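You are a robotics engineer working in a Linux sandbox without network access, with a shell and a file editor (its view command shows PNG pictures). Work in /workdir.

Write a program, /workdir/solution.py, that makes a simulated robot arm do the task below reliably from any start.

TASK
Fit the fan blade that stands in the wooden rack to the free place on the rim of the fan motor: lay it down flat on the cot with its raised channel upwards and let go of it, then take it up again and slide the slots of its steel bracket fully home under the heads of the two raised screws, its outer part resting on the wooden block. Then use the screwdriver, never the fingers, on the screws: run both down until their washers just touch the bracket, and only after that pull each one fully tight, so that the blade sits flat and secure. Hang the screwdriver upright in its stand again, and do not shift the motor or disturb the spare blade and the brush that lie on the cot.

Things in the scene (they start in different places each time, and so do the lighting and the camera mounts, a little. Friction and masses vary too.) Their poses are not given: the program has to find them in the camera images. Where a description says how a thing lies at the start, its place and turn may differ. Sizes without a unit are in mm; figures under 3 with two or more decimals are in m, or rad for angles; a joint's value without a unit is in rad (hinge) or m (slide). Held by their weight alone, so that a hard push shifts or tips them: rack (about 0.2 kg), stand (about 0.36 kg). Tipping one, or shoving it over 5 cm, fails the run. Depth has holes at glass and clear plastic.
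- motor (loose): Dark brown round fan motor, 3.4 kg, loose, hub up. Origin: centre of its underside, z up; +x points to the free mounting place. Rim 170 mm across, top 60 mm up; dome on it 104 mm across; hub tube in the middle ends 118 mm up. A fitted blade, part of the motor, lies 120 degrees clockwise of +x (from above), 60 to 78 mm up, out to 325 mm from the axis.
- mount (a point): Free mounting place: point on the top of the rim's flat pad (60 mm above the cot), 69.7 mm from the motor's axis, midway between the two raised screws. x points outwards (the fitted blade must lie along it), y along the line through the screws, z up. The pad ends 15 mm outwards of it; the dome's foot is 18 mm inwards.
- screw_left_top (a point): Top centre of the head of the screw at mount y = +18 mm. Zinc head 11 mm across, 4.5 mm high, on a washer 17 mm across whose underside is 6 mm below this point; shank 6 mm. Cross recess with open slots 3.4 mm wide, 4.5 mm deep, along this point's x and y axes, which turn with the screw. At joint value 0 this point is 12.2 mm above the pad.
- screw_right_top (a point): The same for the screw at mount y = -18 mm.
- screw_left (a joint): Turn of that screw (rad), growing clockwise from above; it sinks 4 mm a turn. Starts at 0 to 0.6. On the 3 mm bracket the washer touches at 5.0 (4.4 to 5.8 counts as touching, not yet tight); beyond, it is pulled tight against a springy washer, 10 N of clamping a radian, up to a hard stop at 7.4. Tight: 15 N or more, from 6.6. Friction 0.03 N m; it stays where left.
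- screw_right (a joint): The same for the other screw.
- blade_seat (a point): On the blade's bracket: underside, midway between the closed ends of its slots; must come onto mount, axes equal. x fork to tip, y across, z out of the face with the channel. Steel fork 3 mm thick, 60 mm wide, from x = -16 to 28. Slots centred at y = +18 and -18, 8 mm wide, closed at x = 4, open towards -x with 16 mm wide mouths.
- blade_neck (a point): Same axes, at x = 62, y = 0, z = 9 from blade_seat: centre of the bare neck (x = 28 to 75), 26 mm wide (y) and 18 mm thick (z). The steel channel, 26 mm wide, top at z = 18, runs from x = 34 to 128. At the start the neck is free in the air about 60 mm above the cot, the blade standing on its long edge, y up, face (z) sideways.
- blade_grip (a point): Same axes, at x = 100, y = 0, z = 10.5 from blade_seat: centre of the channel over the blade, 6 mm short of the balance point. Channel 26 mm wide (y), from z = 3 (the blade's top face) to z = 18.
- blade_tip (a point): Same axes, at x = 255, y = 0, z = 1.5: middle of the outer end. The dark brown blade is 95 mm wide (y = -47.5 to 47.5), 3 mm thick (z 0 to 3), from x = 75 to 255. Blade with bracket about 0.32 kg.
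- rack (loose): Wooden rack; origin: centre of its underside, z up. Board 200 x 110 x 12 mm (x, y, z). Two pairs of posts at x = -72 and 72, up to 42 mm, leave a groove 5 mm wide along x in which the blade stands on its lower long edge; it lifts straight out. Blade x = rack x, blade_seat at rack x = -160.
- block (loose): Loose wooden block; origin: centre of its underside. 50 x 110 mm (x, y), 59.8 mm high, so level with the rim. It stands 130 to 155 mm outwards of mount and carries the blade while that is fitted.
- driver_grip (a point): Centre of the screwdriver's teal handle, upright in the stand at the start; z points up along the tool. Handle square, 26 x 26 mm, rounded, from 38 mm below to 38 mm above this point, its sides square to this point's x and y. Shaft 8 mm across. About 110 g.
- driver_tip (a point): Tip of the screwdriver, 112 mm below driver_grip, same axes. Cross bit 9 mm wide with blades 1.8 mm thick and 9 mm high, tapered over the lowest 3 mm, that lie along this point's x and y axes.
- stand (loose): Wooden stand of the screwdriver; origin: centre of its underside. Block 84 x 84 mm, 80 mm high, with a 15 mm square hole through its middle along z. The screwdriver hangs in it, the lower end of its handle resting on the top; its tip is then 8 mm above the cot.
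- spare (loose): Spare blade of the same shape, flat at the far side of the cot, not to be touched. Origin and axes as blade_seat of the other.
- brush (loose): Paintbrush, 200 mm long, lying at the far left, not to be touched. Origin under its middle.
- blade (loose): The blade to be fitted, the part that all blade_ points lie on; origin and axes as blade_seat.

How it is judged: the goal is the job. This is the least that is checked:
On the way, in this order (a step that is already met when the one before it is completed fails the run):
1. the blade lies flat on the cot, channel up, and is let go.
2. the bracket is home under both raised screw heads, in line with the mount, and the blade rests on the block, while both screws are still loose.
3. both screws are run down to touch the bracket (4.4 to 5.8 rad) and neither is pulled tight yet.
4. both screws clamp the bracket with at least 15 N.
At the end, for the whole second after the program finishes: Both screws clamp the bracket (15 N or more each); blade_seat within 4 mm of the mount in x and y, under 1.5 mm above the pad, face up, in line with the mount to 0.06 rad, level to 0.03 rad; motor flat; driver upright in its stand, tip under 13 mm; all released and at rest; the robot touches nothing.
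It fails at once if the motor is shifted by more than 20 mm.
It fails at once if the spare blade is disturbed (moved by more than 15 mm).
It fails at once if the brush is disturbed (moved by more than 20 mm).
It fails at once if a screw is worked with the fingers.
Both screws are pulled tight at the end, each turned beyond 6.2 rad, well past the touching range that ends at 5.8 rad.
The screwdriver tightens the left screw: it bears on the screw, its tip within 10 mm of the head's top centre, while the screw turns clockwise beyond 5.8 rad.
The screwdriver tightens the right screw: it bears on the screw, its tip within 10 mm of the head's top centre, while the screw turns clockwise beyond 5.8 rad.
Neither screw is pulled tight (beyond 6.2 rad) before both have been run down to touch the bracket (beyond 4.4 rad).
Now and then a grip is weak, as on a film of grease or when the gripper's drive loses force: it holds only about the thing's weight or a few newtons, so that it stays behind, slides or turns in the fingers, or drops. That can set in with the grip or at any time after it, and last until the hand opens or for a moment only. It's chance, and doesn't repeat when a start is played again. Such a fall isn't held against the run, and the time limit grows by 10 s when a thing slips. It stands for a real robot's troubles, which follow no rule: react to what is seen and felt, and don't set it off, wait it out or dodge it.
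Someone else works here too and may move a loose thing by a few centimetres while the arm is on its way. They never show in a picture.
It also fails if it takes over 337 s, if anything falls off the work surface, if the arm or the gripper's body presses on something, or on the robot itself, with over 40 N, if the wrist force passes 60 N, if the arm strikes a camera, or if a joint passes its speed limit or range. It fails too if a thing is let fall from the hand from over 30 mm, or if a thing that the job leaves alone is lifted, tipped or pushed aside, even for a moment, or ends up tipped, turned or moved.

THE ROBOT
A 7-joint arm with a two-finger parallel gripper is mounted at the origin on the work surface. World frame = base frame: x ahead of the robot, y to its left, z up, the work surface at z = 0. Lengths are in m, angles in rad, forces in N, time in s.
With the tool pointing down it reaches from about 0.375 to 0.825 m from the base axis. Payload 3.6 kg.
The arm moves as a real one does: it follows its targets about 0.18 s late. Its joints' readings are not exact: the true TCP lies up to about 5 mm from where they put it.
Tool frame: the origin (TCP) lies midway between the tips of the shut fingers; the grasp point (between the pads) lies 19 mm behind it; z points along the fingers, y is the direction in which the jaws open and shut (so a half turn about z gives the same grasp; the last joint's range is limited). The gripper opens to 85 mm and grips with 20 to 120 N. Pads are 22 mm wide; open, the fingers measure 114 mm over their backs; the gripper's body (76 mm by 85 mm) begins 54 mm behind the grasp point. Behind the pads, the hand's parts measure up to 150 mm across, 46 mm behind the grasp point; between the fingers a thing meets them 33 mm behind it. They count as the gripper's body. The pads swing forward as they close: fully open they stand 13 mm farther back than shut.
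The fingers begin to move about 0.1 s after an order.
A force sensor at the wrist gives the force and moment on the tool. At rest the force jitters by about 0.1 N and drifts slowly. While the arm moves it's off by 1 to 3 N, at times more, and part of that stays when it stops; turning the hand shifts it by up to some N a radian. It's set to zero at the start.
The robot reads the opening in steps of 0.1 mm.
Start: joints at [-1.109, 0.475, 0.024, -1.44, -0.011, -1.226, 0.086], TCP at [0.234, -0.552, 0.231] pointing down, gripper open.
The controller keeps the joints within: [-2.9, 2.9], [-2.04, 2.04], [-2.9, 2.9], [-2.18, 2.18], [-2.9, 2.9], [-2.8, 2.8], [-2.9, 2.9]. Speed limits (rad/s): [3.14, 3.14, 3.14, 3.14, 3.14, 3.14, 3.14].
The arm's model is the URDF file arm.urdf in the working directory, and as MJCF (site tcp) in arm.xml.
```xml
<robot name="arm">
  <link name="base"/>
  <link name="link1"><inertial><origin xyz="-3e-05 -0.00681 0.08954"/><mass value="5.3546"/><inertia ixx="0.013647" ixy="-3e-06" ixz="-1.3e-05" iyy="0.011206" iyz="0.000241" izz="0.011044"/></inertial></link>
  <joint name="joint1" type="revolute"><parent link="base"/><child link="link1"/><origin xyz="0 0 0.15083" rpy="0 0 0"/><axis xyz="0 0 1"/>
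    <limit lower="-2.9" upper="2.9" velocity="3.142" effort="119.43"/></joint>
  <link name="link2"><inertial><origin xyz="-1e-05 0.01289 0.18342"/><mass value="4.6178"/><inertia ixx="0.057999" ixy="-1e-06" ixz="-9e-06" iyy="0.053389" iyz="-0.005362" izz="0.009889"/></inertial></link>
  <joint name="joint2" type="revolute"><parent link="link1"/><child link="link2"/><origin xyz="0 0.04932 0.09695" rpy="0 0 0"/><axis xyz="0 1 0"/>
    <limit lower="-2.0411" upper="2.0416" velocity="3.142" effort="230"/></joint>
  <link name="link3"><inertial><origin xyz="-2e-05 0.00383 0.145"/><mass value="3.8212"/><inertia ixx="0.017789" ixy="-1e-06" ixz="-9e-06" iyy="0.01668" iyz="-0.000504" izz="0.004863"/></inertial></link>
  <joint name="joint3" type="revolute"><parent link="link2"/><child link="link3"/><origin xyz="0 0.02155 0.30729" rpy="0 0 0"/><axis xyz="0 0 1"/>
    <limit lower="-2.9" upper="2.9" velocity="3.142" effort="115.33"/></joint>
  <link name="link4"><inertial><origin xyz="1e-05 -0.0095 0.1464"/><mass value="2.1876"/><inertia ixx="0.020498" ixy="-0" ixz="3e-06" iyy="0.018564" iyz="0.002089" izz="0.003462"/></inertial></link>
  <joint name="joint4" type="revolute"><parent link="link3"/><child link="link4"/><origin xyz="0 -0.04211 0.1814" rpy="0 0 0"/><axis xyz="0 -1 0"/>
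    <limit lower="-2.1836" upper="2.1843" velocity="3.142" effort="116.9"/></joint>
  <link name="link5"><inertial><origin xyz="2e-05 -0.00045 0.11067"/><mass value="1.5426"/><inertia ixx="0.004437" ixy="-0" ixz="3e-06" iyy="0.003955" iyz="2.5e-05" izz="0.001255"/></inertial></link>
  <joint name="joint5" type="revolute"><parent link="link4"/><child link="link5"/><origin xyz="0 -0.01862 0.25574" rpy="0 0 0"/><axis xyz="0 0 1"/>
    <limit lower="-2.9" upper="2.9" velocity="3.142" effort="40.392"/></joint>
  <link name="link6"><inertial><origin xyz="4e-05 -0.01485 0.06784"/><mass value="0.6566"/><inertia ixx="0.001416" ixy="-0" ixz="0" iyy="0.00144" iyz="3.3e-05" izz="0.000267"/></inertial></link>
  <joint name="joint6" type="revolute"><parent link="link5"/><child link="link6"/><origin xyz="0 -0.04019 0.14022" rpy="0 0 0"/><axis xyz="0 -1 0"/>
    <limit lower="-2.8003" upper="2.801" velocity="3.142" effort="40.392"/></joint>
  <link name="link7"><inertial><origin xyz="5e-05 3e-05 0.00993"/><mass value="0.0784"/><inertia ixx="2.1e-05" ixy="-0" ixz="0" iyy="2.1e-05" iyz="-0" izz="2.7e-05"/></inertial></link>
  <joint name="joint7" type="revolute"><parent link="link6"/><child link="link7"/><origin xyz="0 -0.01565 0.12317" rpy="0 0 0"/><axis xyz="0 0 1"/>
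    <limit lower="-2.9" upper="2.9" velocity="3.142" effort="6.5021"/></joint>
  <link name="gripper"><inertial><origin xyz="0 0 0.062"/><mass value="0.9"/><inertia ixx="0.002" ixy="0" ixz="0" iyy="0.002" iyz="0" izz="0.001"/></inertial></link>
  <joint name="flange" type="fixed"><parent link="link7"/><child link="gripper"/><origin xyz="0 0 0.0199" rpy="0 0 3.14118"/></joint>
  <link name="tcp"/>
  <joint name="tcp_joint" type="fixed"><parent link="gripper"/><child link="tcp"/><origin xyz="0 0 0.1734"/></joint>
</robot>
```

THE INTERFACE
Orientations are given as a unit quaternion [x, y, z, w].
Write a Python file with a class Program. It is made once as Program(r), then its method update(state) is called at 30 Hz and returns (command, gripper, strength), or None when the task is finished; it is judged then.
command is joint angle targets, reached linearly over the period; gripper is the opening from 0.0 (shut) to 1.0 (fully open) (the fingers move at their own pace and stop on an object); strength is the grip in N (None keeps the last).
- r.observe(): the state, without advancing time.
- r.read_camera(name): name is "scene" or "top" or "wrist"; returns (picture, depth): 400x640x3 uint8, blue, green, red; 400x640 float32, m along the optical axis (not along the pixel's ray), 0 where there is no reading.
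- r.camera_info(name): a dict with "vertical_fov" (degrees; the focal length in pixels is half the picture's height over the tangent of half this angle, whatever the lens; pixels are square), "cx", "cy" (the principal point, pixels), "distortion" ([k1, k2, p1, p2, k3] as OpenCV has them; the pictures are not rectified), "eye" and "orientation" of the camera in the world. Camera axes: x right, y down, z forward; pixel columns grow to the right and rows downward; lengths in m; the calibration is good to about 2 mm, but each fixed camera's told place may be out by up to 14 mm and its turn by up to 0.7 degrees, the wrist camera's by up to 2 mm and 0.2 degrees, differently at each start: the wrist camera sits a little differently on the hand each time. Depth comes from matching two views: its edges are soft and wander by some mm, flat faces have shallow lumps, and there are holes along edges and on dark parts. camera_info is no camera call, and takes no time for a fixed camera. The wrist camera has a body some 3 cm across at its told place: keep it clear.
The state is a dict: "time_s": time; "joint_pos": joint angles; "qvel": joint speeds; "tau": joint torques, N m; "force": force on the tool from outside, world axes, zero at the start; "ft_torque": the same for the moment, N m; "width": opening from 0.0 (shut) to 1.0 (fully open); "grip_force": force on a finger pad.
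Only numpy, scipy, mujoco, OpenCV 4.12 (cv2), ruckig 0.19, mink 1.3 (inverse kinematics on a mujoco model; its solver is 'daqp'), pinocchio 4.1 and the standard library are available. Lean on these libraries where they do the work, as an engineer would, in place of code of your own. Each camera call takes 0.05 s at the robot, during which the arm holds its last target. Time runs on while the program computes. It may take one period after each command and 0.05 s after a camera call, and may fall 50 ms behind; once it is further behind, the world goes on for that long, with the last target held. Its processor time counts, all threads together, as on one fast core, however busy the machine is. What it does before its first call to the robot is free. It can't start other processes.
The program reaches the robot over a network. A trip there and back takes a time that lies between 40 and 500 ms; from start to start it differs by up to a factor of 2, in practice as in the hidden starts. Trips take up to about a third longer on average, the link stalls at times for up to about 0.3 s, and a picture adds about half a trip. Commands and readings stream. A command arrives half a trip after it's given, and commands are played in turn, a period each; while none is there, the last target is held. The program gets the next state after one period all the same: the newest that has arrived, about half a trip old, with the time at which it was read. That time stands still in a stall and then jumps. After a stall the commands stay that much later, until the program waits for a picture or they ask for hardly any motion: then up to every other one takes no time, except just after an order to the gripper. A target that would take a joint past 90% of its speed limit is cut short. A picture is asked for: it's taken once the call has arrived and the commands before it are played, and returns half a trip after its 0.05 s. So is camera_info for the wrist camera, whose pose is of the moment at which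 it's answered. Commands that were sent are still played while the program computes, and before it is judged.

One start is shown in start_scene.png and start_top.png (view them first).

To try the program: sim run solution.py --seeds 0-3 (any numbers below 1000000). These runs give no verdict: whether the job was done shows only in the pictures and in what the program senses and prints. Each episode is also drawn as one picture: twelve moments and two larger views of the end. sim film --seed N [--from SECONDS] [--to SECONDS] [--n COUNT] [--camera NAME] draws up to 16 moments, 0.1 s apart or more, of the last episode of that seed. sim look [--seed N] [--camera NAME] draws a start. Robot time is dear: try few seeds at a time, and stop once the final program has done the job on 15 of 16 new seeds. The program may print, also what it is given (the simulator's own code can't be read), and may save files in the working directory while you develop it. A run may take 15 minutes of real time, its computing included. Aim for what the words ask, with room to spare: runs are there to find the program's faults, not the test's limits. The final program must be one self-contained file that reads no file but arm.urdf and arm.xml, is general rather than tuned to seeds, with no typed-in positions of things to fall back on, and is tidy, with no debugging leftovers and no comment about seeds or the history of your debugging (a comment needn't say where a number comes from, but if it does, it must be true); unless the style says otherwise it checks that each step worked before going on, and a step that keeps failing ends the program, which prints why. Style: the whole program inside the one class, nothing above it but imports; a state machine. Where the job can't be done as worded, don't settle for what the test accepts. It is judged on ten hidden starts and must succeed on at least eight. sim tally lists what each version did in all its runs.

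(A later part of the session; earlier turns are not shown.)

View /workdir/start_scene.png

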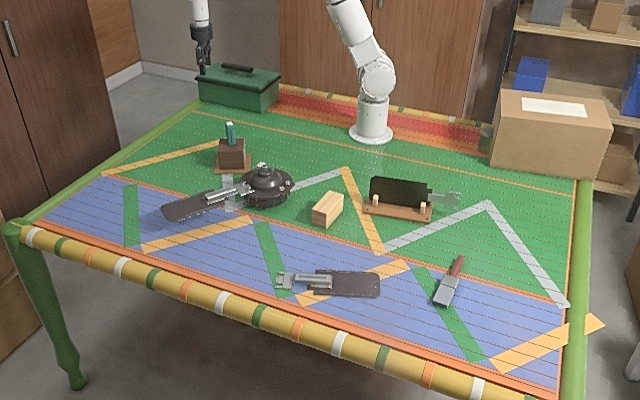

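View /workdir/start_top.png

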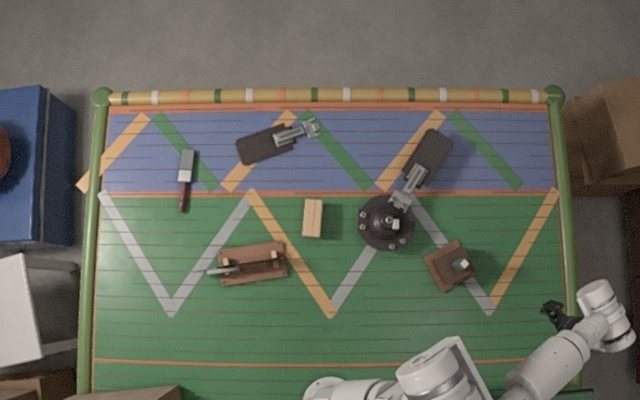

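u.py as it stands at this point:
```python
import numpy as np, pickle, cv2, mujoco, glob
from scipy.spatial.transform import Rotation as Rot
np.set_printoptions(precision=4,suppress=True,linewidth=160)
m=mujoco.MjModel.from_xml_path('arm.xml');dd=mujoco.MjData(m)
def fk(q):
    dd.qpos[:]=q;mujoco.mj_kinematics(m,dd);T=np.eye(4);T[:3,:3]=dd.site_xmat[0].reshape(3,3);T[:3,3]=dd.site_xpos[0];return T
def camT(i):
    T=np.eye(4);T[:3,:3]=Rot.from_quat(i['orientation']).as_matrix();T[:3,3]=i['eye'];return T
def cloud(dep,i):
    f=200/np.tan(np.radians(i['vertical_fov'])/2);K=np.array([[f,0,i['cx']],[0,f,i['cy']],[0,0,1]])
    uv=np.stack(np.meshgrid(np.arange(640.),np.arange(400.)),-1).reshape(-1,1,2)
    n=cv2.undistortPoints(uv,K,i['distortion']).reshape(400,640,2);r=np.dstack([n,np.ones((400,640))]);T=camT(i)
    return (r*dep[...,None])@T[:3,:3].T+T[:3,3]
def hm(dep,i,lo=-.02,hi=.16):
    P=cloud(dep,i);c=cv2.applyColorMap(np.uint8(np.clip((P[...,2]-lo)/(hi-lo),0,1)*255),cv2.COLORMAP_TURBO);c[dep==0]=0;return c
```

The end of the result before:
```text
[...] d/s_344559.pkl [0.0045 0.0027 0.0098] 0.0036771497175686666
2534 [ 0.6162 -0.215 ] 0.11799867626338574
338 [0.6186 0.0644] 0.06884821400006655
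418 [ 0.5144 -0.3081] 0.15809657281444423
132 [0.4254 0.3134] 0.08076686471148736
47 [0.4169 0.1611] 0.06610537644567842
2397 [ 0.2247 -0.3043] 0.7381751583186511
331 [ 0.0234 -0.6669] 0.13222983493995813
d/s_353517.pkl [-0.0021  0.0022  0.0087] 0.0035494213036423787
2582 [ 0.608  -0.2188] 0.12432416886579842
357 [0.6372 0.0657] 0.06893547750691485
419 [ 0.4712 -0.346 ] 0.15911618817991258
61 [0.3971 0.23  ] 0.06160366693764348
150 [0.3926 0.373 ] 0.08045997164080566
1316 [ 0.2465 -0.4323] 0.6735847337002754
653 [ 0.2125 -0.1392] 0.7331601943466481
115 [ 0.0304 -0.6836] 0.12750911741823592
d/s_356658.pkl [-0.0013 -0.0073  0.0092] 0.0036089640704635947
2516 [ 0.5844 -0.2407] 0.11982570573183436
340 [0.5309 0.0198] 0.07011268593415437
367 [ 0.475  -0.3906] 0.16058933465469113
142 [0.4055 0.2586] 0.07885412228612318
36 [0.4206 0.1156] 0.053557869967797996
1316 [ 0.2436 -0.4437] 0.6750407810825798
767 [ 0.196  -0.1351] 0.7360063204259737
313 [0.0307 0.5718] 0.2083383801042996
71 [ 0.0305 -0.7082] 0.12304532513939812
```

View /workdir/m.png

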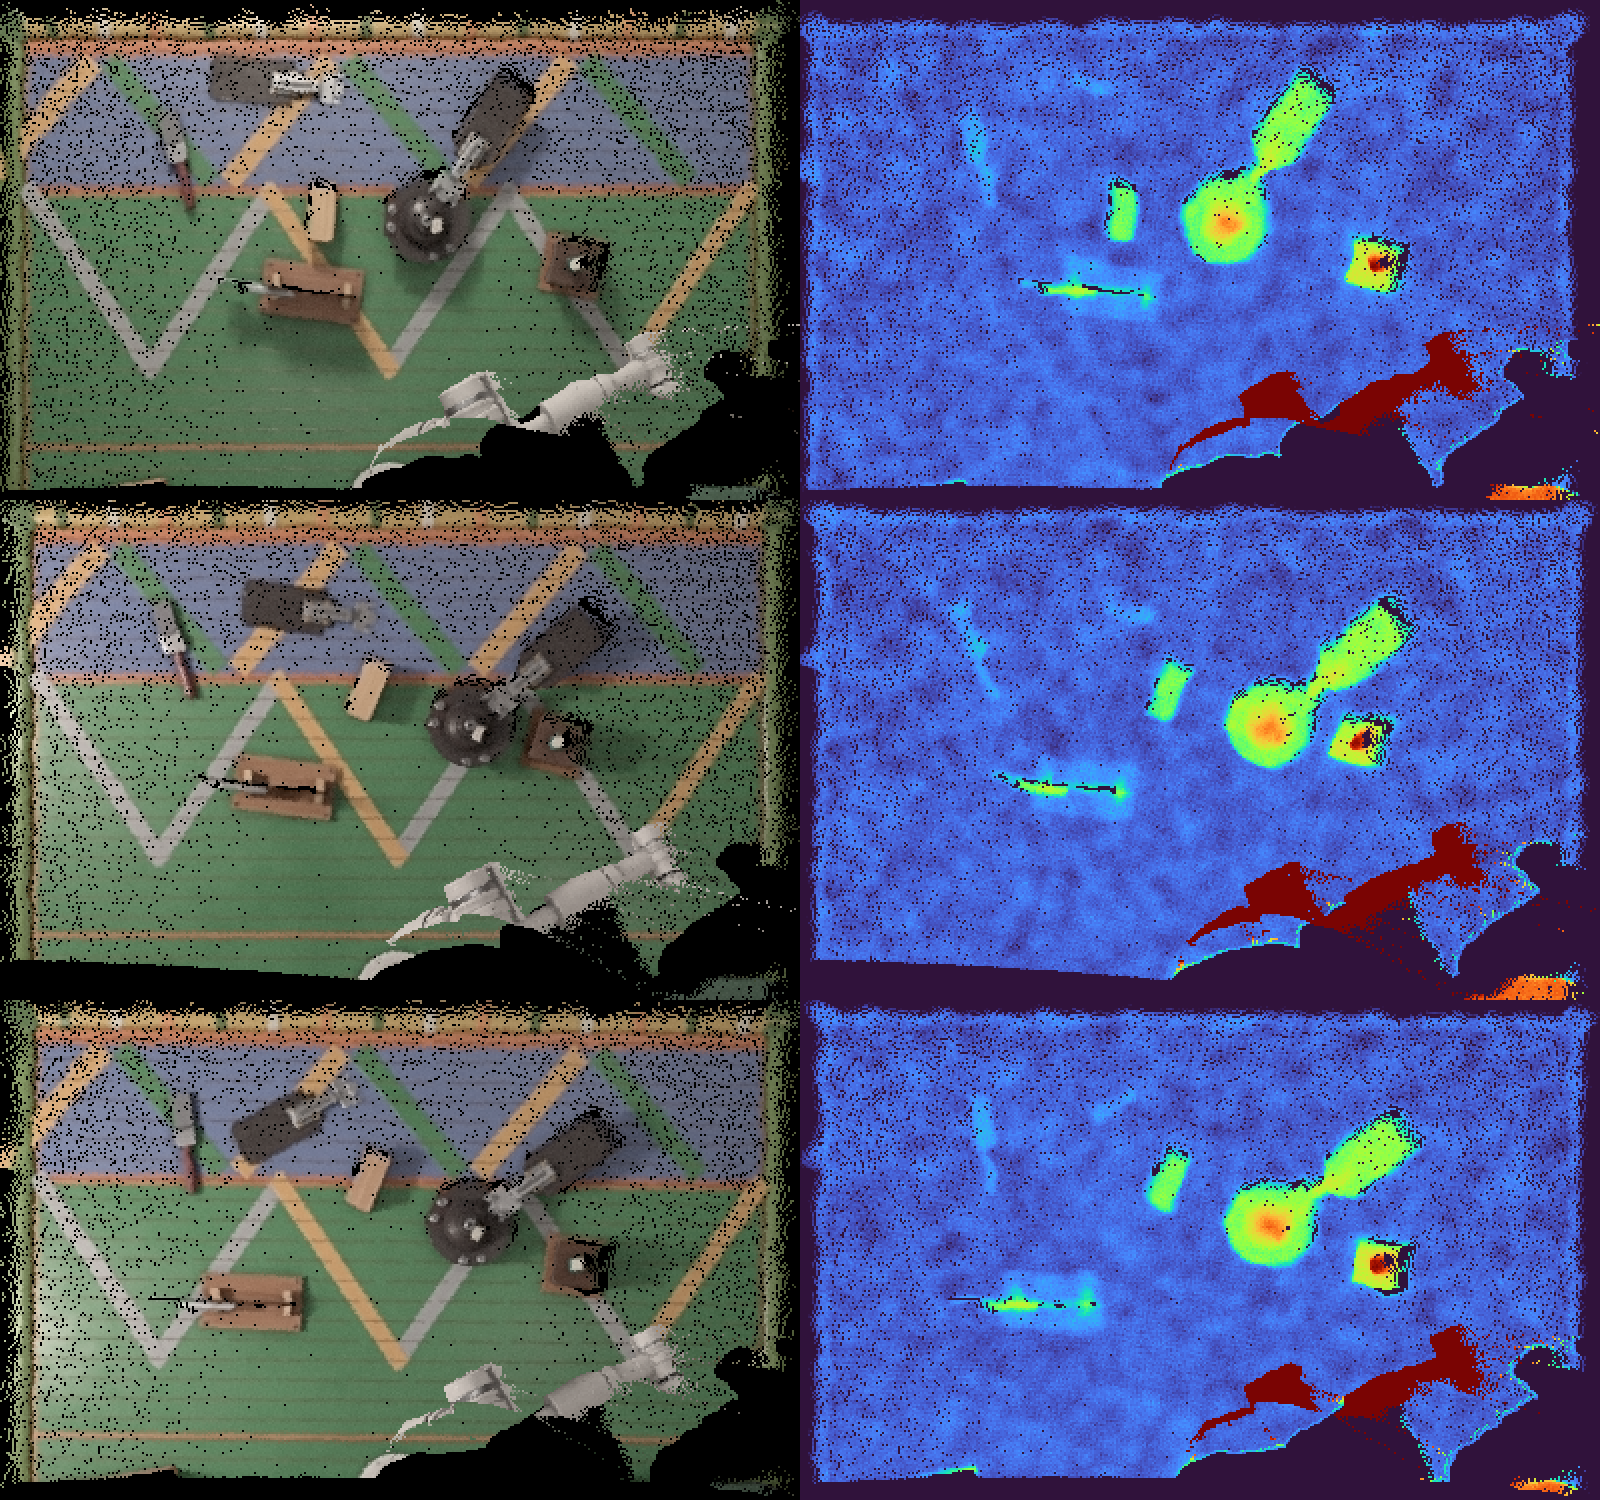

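```bash
cd /workdir; cat > p1.py <<'E'
import numpy as np, pickle, time, mujoco, mink, ruckig
from scipy.spatial.transform import Rotation as Rot
np.set_printoptions(precision=4,suppress=True,linewidth=160)
class Program:
    def __init__(s,r):
        s.r=r; s.m=mujoco.MjModel.from_xml_path('arm.xml'); s.c=mink.Configuration(s.m)
        s.t=mink.FrameTask('tcp','site',1.,.5); s.p=mink.PostureTask(s.m,[0,0,.5,0,0,0,0]); s.p.set_target(np.zeros(7))
        s.g=1.; s.gen=s.run(); s.q=None; s.log=[]; s.pics={}
    def fk(s,q):
        s.c.update(q); return s.c.get_transform_frame_to_world('tcp','site').as_matrix()
    def ik(s,T,q):
        s.c.update(q); s.t.set_target(mink.SE3.from_matrix(T))
        for i in range(40):
            v=mink.solve_ik(s.c,[s.t,s.p],1.,'daqp',damping=1e-5); s.c.integrate_inplace(v,min(1,.4/(abs(v).max()+1e-9)))
            if abs(v).max()<1e-4:break
        return s.c.q.copy()
    def pose(s,p,yaw):
        T=np.eye(4);T[:3,:3]=Rot.from_euler('xz',[np.pi,yaw]).as_matrix();T[:3,3]=p;return T
    def go(s,p,yaw):
        az=np.arctan2(p[1],p[0]); q=s.ik(s.pose(p,yaw),np.array([az,.4,0,-1.5,0,-1.2,(az-yaw+np.pi)%(2*np.pi)-np.pi]))
        i=ruckig.InputParameter(7);i.current_position=s.q;i.target_position=q;i.max_velocity=[1.]*6+[2.];i.max_acceleration=[2.]*6+[5.];i.max_jerk=[10.]*6+[30]
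        tr=ruckig.Trajectory(7);ruckig.Ruckig(7).calculate(i,tr)
        for t in np.arange(1/30,tr.duration+1/30,1/30): s.q=np.array(tr.at_time(min(t,tr.duration))[0]); yield
    def wait(s,t):
        for i in range(int(t*30)): yield
    def look(s,n):
        yield from s.wait(.8)
        s.pics[n]=(s.r.read_camera('wrist'),s.r.camera_info('wrist'),s.r.observe(),s.q)
    def run(s):
        yield from s.go([.471,-.346,.25],0);yield from s.look('st1')
        yield from s.go([.471,-.346,.17],0);yield from s.look('st2')
        yield from s.go([.471,-.346,.25],0)
        a=np.radians(69);M=np.array([.556,-.146])+.0697*np.array([np.cos(a),np.sin(a)])
        yield from s.go([*M,.25],a);yield from s.look('m0')
        yield from s.go([*M,.19],a);yield from s.look('m1')
        yield from s.go([*M,.125],a);yield from s.look('m2')
        yield from s.go([*M,.125],a-np.pi/2);yield from s.look('m3')
        yield from s.go([*M,.125],a-np.pi);yield from s.look('m4')
        yield from s.go([*M,.19],a-np.pi);yield from s.look('m5')
        yield from s.go([.395,.33,.25],0);yield from s.look('r0')
        yield from s.go([.395,.33,.25],np.pi/2);yield from s.look('r1')
        yield from s.go([.395,.346,.14],np.pi/2);yield from s.look('r2')
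        yield from s.go([.395,.346,.2],np.pi/2)
        yield from s.go([.48,.33,.17],0);yield from s.look('r3')
        s.g=0
        yield from s.go([.54,.3,.12],0)
        yield from s.go([.54,.3,.01],0);yield from s.wait(1)
        f0=s.st['force'].copy();z=.01
        while (s.st['force']-f0)[2]<4 and z>-.01:
            z-=.002/30;s.q=s.ik(s.pose([.54,.3,z],0),s.q);yield
        yield from s.wait(1.5)
        for i in range(30):
            z+=.004/30;s.q=s.ik(s.pose([.54,.3,z],0),s.q);yield
        yield from s.wait(.5)
    def update(s,st):
        s.st=st
        if s.q is None:s.q=st['joint_pos'].copy()
        try: next(s.gen)
        except StopIteration:
            pickle.dump((s.pics,s.log),open('d/p1.pkl','wb'));return None
        s.log.append((st,s.q.copy()))
        return s.q,s.g,40
E
sim run p1.py --seeds 0; python3 -c "
from u import *
pics,log=pickle.load(open('d/p1.pkl','rb'))
I=[v[0][0] for v in pics.values()];H=[hm(v[0][1],v[1]) for v in pics.values()]
cv2.imwrite('m.png',np.vstack([np.hstack(I[i:i+3]) for i in (0,3,6,9)]));cv2.imwrite('m2.png',np.vstack([np.hstack(H[i:i+3]) for i in (0,3,6,9)]))
for k,v in pics.items():
    T=fk(v[2]['joint_pos']);X=np.linalg.inv(T)@camT(v[1]);print(k,(T-fk(v[3]))[:3,3]*1e3,(v[2]['joint_pos']-v[3])*1e3,X[:3,3]*1e3,v[2]['force'])
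for st,q in log[-150::3]:print(round(st['time_s'],2),fk(q)[2,3].round(5),fk(st['joint_pos'])[:3,3]*1e3,st['force'],st['ft_torque'],st['width'],st['grip_force'])
"
```

View /workdir/m.png

View /workdir/m2.png

```text
seed 0: ran (46.29 s)
  peaks (forces smoothed over 0.04 s; joint_speed as a share of its limit): {'wrist_N': 10.93, 'joint_speed': 0.64}
seed 0 drawn, picture: /workdir/pics/film_5_0.png
1 run
st1 [0.1444 0.1694 0.0071] [ 0.3703 -0.0019  0.0135  0.0166 -0.0091  0.024  -0.0714] [  74.9072  -24.5599 -143.5566] [-5.6708 -2.3968 -0.1774]
st2 [-0.0016 -0.0046  0.0024] [-0.0239 -0.004   0.0297  0.0015 -0.0258 -0.0084 -0.0704] [  74.902   -24.551  -143.5548] [-5.7974 -2.4479 -0.0303]
m0 [-0.0549 -0.0742 -0.017 ] [ 0.0006 -0.0057 -0.2296 -0.064   0.1446  0.0143 -0.0021] [  74.9023  -24.5508 -143.5557] [-5.5213 -9.0379 -0.009 ]
m1 [ 0.0043 -0.0411  0.0118] [ 0.0051 -0.0031 -0.0154  0.0083 -0.1243  0.0029 -0.0021] [  74.9     -24.5514 -143.5545] [-5.6668 -9.0701  0.1723]
m2 [ 0.0131 -0.033   0.0082] [ 0.0068 -0.0016  0.0048  0.0021 -0.1482  0.0264 -0.0025] [  74.9008  -24.5498 -143.5564] [-5.7183 -8.882   0.076 ]
m3 [ 0.0131 -0.0319  0.0067] [ 0.0048 -0.0006  0.0082  0.0002 -0.1468  0.0292  0.332 ] [  74.902   -24.55   -143.5571] [-4.4489 -0.9535  0.0908]
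m4 [ 0.0092  0.0418 -0.0059] [ 0.0061  0.0008  0.0034  0.0039  0.1404  0.0266 -0.0026] [  74.9001  -24.5508 -143.5561] [ 3.4987 -2.3825  0.0933]
m5 [ 0.0051  0.1103 -0.0121] [ 0.1266  0.0035 -0.016  -0.0083  0.1582  0.0078 -0.0022] [  74.9003  -24.5509 -143.5569] [ 3.6063 -2.1936 -0.0033]
r0 [-0.033  -0.0131  0.0086] [ 0.0614  0.0033  0.0171  0.0173 -0.0877 -0.1491 -0.3164] [  74.9009  -24.5511 -143.5573] [-5.7012 -2.2635  0.0897]
r1 [-0.0066  0.0087  0.005 ] [ 0.0688  0.0005  0.0031  0.0021 -0.0884 -0.0152  0.0056] [  74.9005  -24.5504 -143.5564] [ -4.2189 -10.1438   0.0387]
r2 [ 0.0678 -0.0729  0.0127] [-0.011  -0.0015 -0.1176  0.0014 -0.1276  0.0068 -0.0053] [  74.9003  -24.5492 -143.5599] [ -4.2352 -10.1927   0.1443]
r3 [ 0.0045 -0.0516 -0.0064] [-0.0963 -0.0006 -0.101  -0.001   0.2461 -0.0228  0.4212] [  74.9012  -24.5522 -143.5566] [-5.5531 -2.4224 -0.0116]
39.76 0.00033 [539.9309 300.1009   1.1945] [-5.8528 -2.3756  0.2565] [-0.088   0.2055  0.0459] 0.0 0.0
39.87 0.00013 [539.9288 300.1014   0.9814] [-5.7969 -2.3234  0.187 ] [-0.0786  0.1789  0.0459] 0.0 0.0
39.97 -7e-05 [539.9301 300.0985   0.7873] [-5.7823 -2.2077  0.1227] [-0.0694  0.2023  0.0514] 0.0 0.0
40.07 -0.00027 [539.9311 300.0994   0.5903] [-5.8464 -2.2412  0.0162] [-0.0693  0.2004  0.0478] 0.0 0.0
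40.17 -0.00047 [539.9289 300.1005   0.3677] [-5.6366 -2.1232  0.1917] [-0.081   0.1911  0.052 ] 0.0 0.0
40.27 -0.00067 [539.9293 300.1001   0.1498] [-5.9135 -2.2314  0.1764] [-0.0764  0.1846  0.0424] 0.0 0.0
40.36 -0.00087 [539.9293 300.1005  -0.0335] [-5.7197 -2.2326  0.1364] [-0.0782  0.1985  0.0456] 0.0 0.0
40.46 -0.00107 [539.9298 300.1005  -0.2266] [-5.6932 -2.1486  0.2383] [-0.0784  0.1929  0.048 ] 0.0 0.0
40.57 -0.00127 [539.9304 300.1009  -0.4386] [-5.6925 -2.251   0.157 ] [-0.052   0.1989  0.0504] 0.0 0.0
40.66 -0.00147 [539.9292 300.1012  -0.6157] [-5.5366 -2.367   0.2386] [-0.07    0.1929  0.0492] 0.0 0.0
40.77 -0.00167 [539.9299 300.1028  -0.8257] [-5.8451 -2.2559  0.1968] [-0.0817  0.191   0.0466] 0.0 0.0
40.87 -0.00187 [539.9294 300.097   -1.0253] [-5.8563 -1.9831  0.0891] [-0.077   0.1955  0.0527] 0.0 0.0
40.96 -0.00207 [539.931  300.102   -1.2074] [-5.6855 -2.2919  0.2709] [-0.081   0.1938  0.0473] 0.0 0.0
41.07 -0.00227 [539.9326 300.101   -1.4206] [-5.7572 -2.3006  0.2339] [-0.0779  0.1978  0.0379] 0.0 0.0
41.17 -0.00247 [539.956  300.0709  -1.6179] [-5.8384 -2.2033  0.1044] [-0.08    0.1984  0.0482] 0.0 0.0
41.27 -0.00267 [539.9737 300.0575  -1.8127] [-5.7004 -2.1708  0.0987] [-0.0749  0.207   0.0491] 0.0 0.0
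41.36 -0.00287 [539.9729 300.0551  -1.998 ] [-5.8743 -2.1923  0.0529] [-0.07    0.1955  0.0414] 0.0 0.0
41.47 -0.00307 [539.9745 300.0573  -2.2128] [-5.635  -2.2326  0.128 ] [-0.0713  0.1987  0.049 ] 0.0 0.0
41.56 -0.00327 [539.9752 300.0532  -2.3956] [-5.8243 -2.2427  0.2747] [-0.0763  0.2013  0.0438] 0.0 0.041401232713269565
41.66 -0.00347 [539.9772 300.0508  -2.432 ] [-6.1615 -2.078   2.323 ] [-0.0875  0.2992  0.0549] 0.0 1.1101527823484503
41.77 -0.0036 [539.9814 300.0584  -2.4565] [-7.1944 -2.6229  4.7418] [-0.1675  0.4676  0.0343] 0.0 2.2775068238843232
41.85 -0.0036 [539.9827 300.0634  -2.4733] [-7.9744 -3.0444  6.4235] [-0.2515  0.5831  0.0377] 0.0 3.189753620827105
41.97 -0.0036 [539.9844 300.0684  -2.4887] [-8.1709 -3.4388  8.2672] [-0.2975  0.6824  0.0592] 0.0 4.0494182193651795
42.07 -0.0036 [539.986  300.0749  -2.5024] [-8.65   -3.4303  9.6366] [-0.3423  0.7755  0.0428] 0.0 4.704212130163796
42.17 -0.0036 [539.9896 300.0755  -2.5077] [-8.9293 -3.7866 10.2291] [-0.3733  0.8387  0.0513] 0.0 5.0474124506581575
42.26 -0.0036 [539.9916 300.0746  -2.507 ] [-9.073  -3.7391 10.3583] [-0.3916  0.8454  0.0559] 0.0 5.117729975609109
42.37 -0.0036 [539.9911 300.0756  -2.5085] [-9.066  -3.8329 10.4162] [-0.3924  0.8445  0.0358] 0.0 5.141326936427504
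42.47 -0.0036 [539.9902 300.0727  -2.5094] [-9.0696 -3.7751 10.4784] [-0.3871  0.8464  0.0409] 0.0 5.144751165644266
42.56 -0.0036 [539.99   300.0757  -2.5086] [-9.083  -3.7168 10.3306] [-0.3862  0.8513  0.0452] 0.0 5.139773350674659
42.67 -0.0036 [539.9922 300.0757  -2.5078] [-9.0878 -3.9096 10.4444] [-0.3904  0.8543  0.0577] 0.0 5.141090650577098
42.75 -0.0036 [539.9909 300.0763  -2.5077] [-9.2301 -3.7733 10.2496] [-0.3996  0.8384  0.0588] 0.0 5.143735361052677
42.86 -0.0036 [539.9894 300.0771  -2.5087] [-9.0992 -3.6642 10.4187] [-0.3995  0.8437  0.0387] 0.0 5.143443167908117
42.96 -0.0036 [539.9916 300.0744  -2.507 ] [-9.0096 -3.8231 10.4176] [-0.3686  0.8487  0.0448] 0.0 5.141466299537569
43.06 -0.0036 [539.9905 300.0768  -2.5076] [-9.0626 -3.8523 10.3533] [-0.3844  0.8434  0.0367] 0.0 5.138927707448602
43.16 -0.0036 [539.9892 300.0763  -2.5075] [-9.1049 -3.7706 10.4283] [-0.4044  0.8449  0.0537] 0.0 5.142864186200313
43.27 -0.00347 [539.9879 300.0746  -2.5111] [-9.1846 -3.8028 10.3281] [-0.3879  0.8579  0.0585] 0.0 5.140933517832309
43.37 -0.00307 [539.9887 300.078   -2.5085] [-9.1145 -3.8679 10.3438] [-0.3857  0.859   0.0456] 0.0 5.145121766254306
43.47 -0.00267 [539.9905 300.0735  -2.5083] [-8.9855 -3.7491 10.2678] [-0.4033  0.8491  0.036 ] 0.0 5.138844043831341
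43.56 -0.00227 [539.9899 300.0774  -2.5088] [-9.0067 -3.7385 10.4983] [-0.3929  0.8638  0.0564] 0.0 5.14216075418517
43.66 -0.00187 [539.9888 300.0757  -2.5111] [-9.1971 -3.8455 10.4448] [-0.3883  0.8378  0.054 ] 0.0 5.138461146270856
43.75 -0.00147 [539.9884 300.0767  -2.5082] [-9.2592 -3.842  10.2917] [-0.386   0.8458  0.0432] 0.0 5.140776811167598
43.87 -0.00107 [539.9883 300.0765  -2.51  ] [-9.1152 -3.9933 10.4908] [-0.4     0.8629  0.0407] 0.0 5.140803353860974
43.88 -0.00067 [539.9908 300.0729  -2.509 ] [-9.0472 -3.9371 10.3939] [-0.4048  0.836   0.0336] 0.0 5.142575557110831
44.07 -0.00027 [539.9848 300.0721  -2.5068] [-8.6693 -3.667   9.9266] [-0.3679  0.7826  0.0439] 0.0 4.915674846852198
44.17 0.00013 [539.9772 300.0652  -2.5051] [-7.8477 -3.2641  9.499 ] [-0.3097  0.653   0.0378] 0.0 4.6923801448429
44.27 0.0004 [539.9706 300.063   -2.4979] [-7.3878 -2.9529  8.8879] [-0.2422  0.5177  0.0259] 0.0 4.396680693025701
44.37 0.0004 [539.9653 300.0511  -2.4938] [-6.7087 -2.3737  8.0899] [-0.1013  0.3929  0.0488] 0.0 4.049551416537724
44.46 0.0004 [539.9571 300.0436  -2.4871] [-5.8974 -2.0296  7.2538] [-0.0526  0.214   0.0587] 0.0 3.5905504736001603
44.56 0.0004 [539.9541 300.0453  -2.4856] [-5.735  -2.0425  7.2295] [-0.0522  0.2088  0.0612] 0.0 3.5437266033841297
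44.64 0.0004 [539.9537 300.0449  -2.4887] [-5.7577 -2.0098  7.1706] [-0.0388  0.1973  0.0394] 0.0 3.5479496559128165
```

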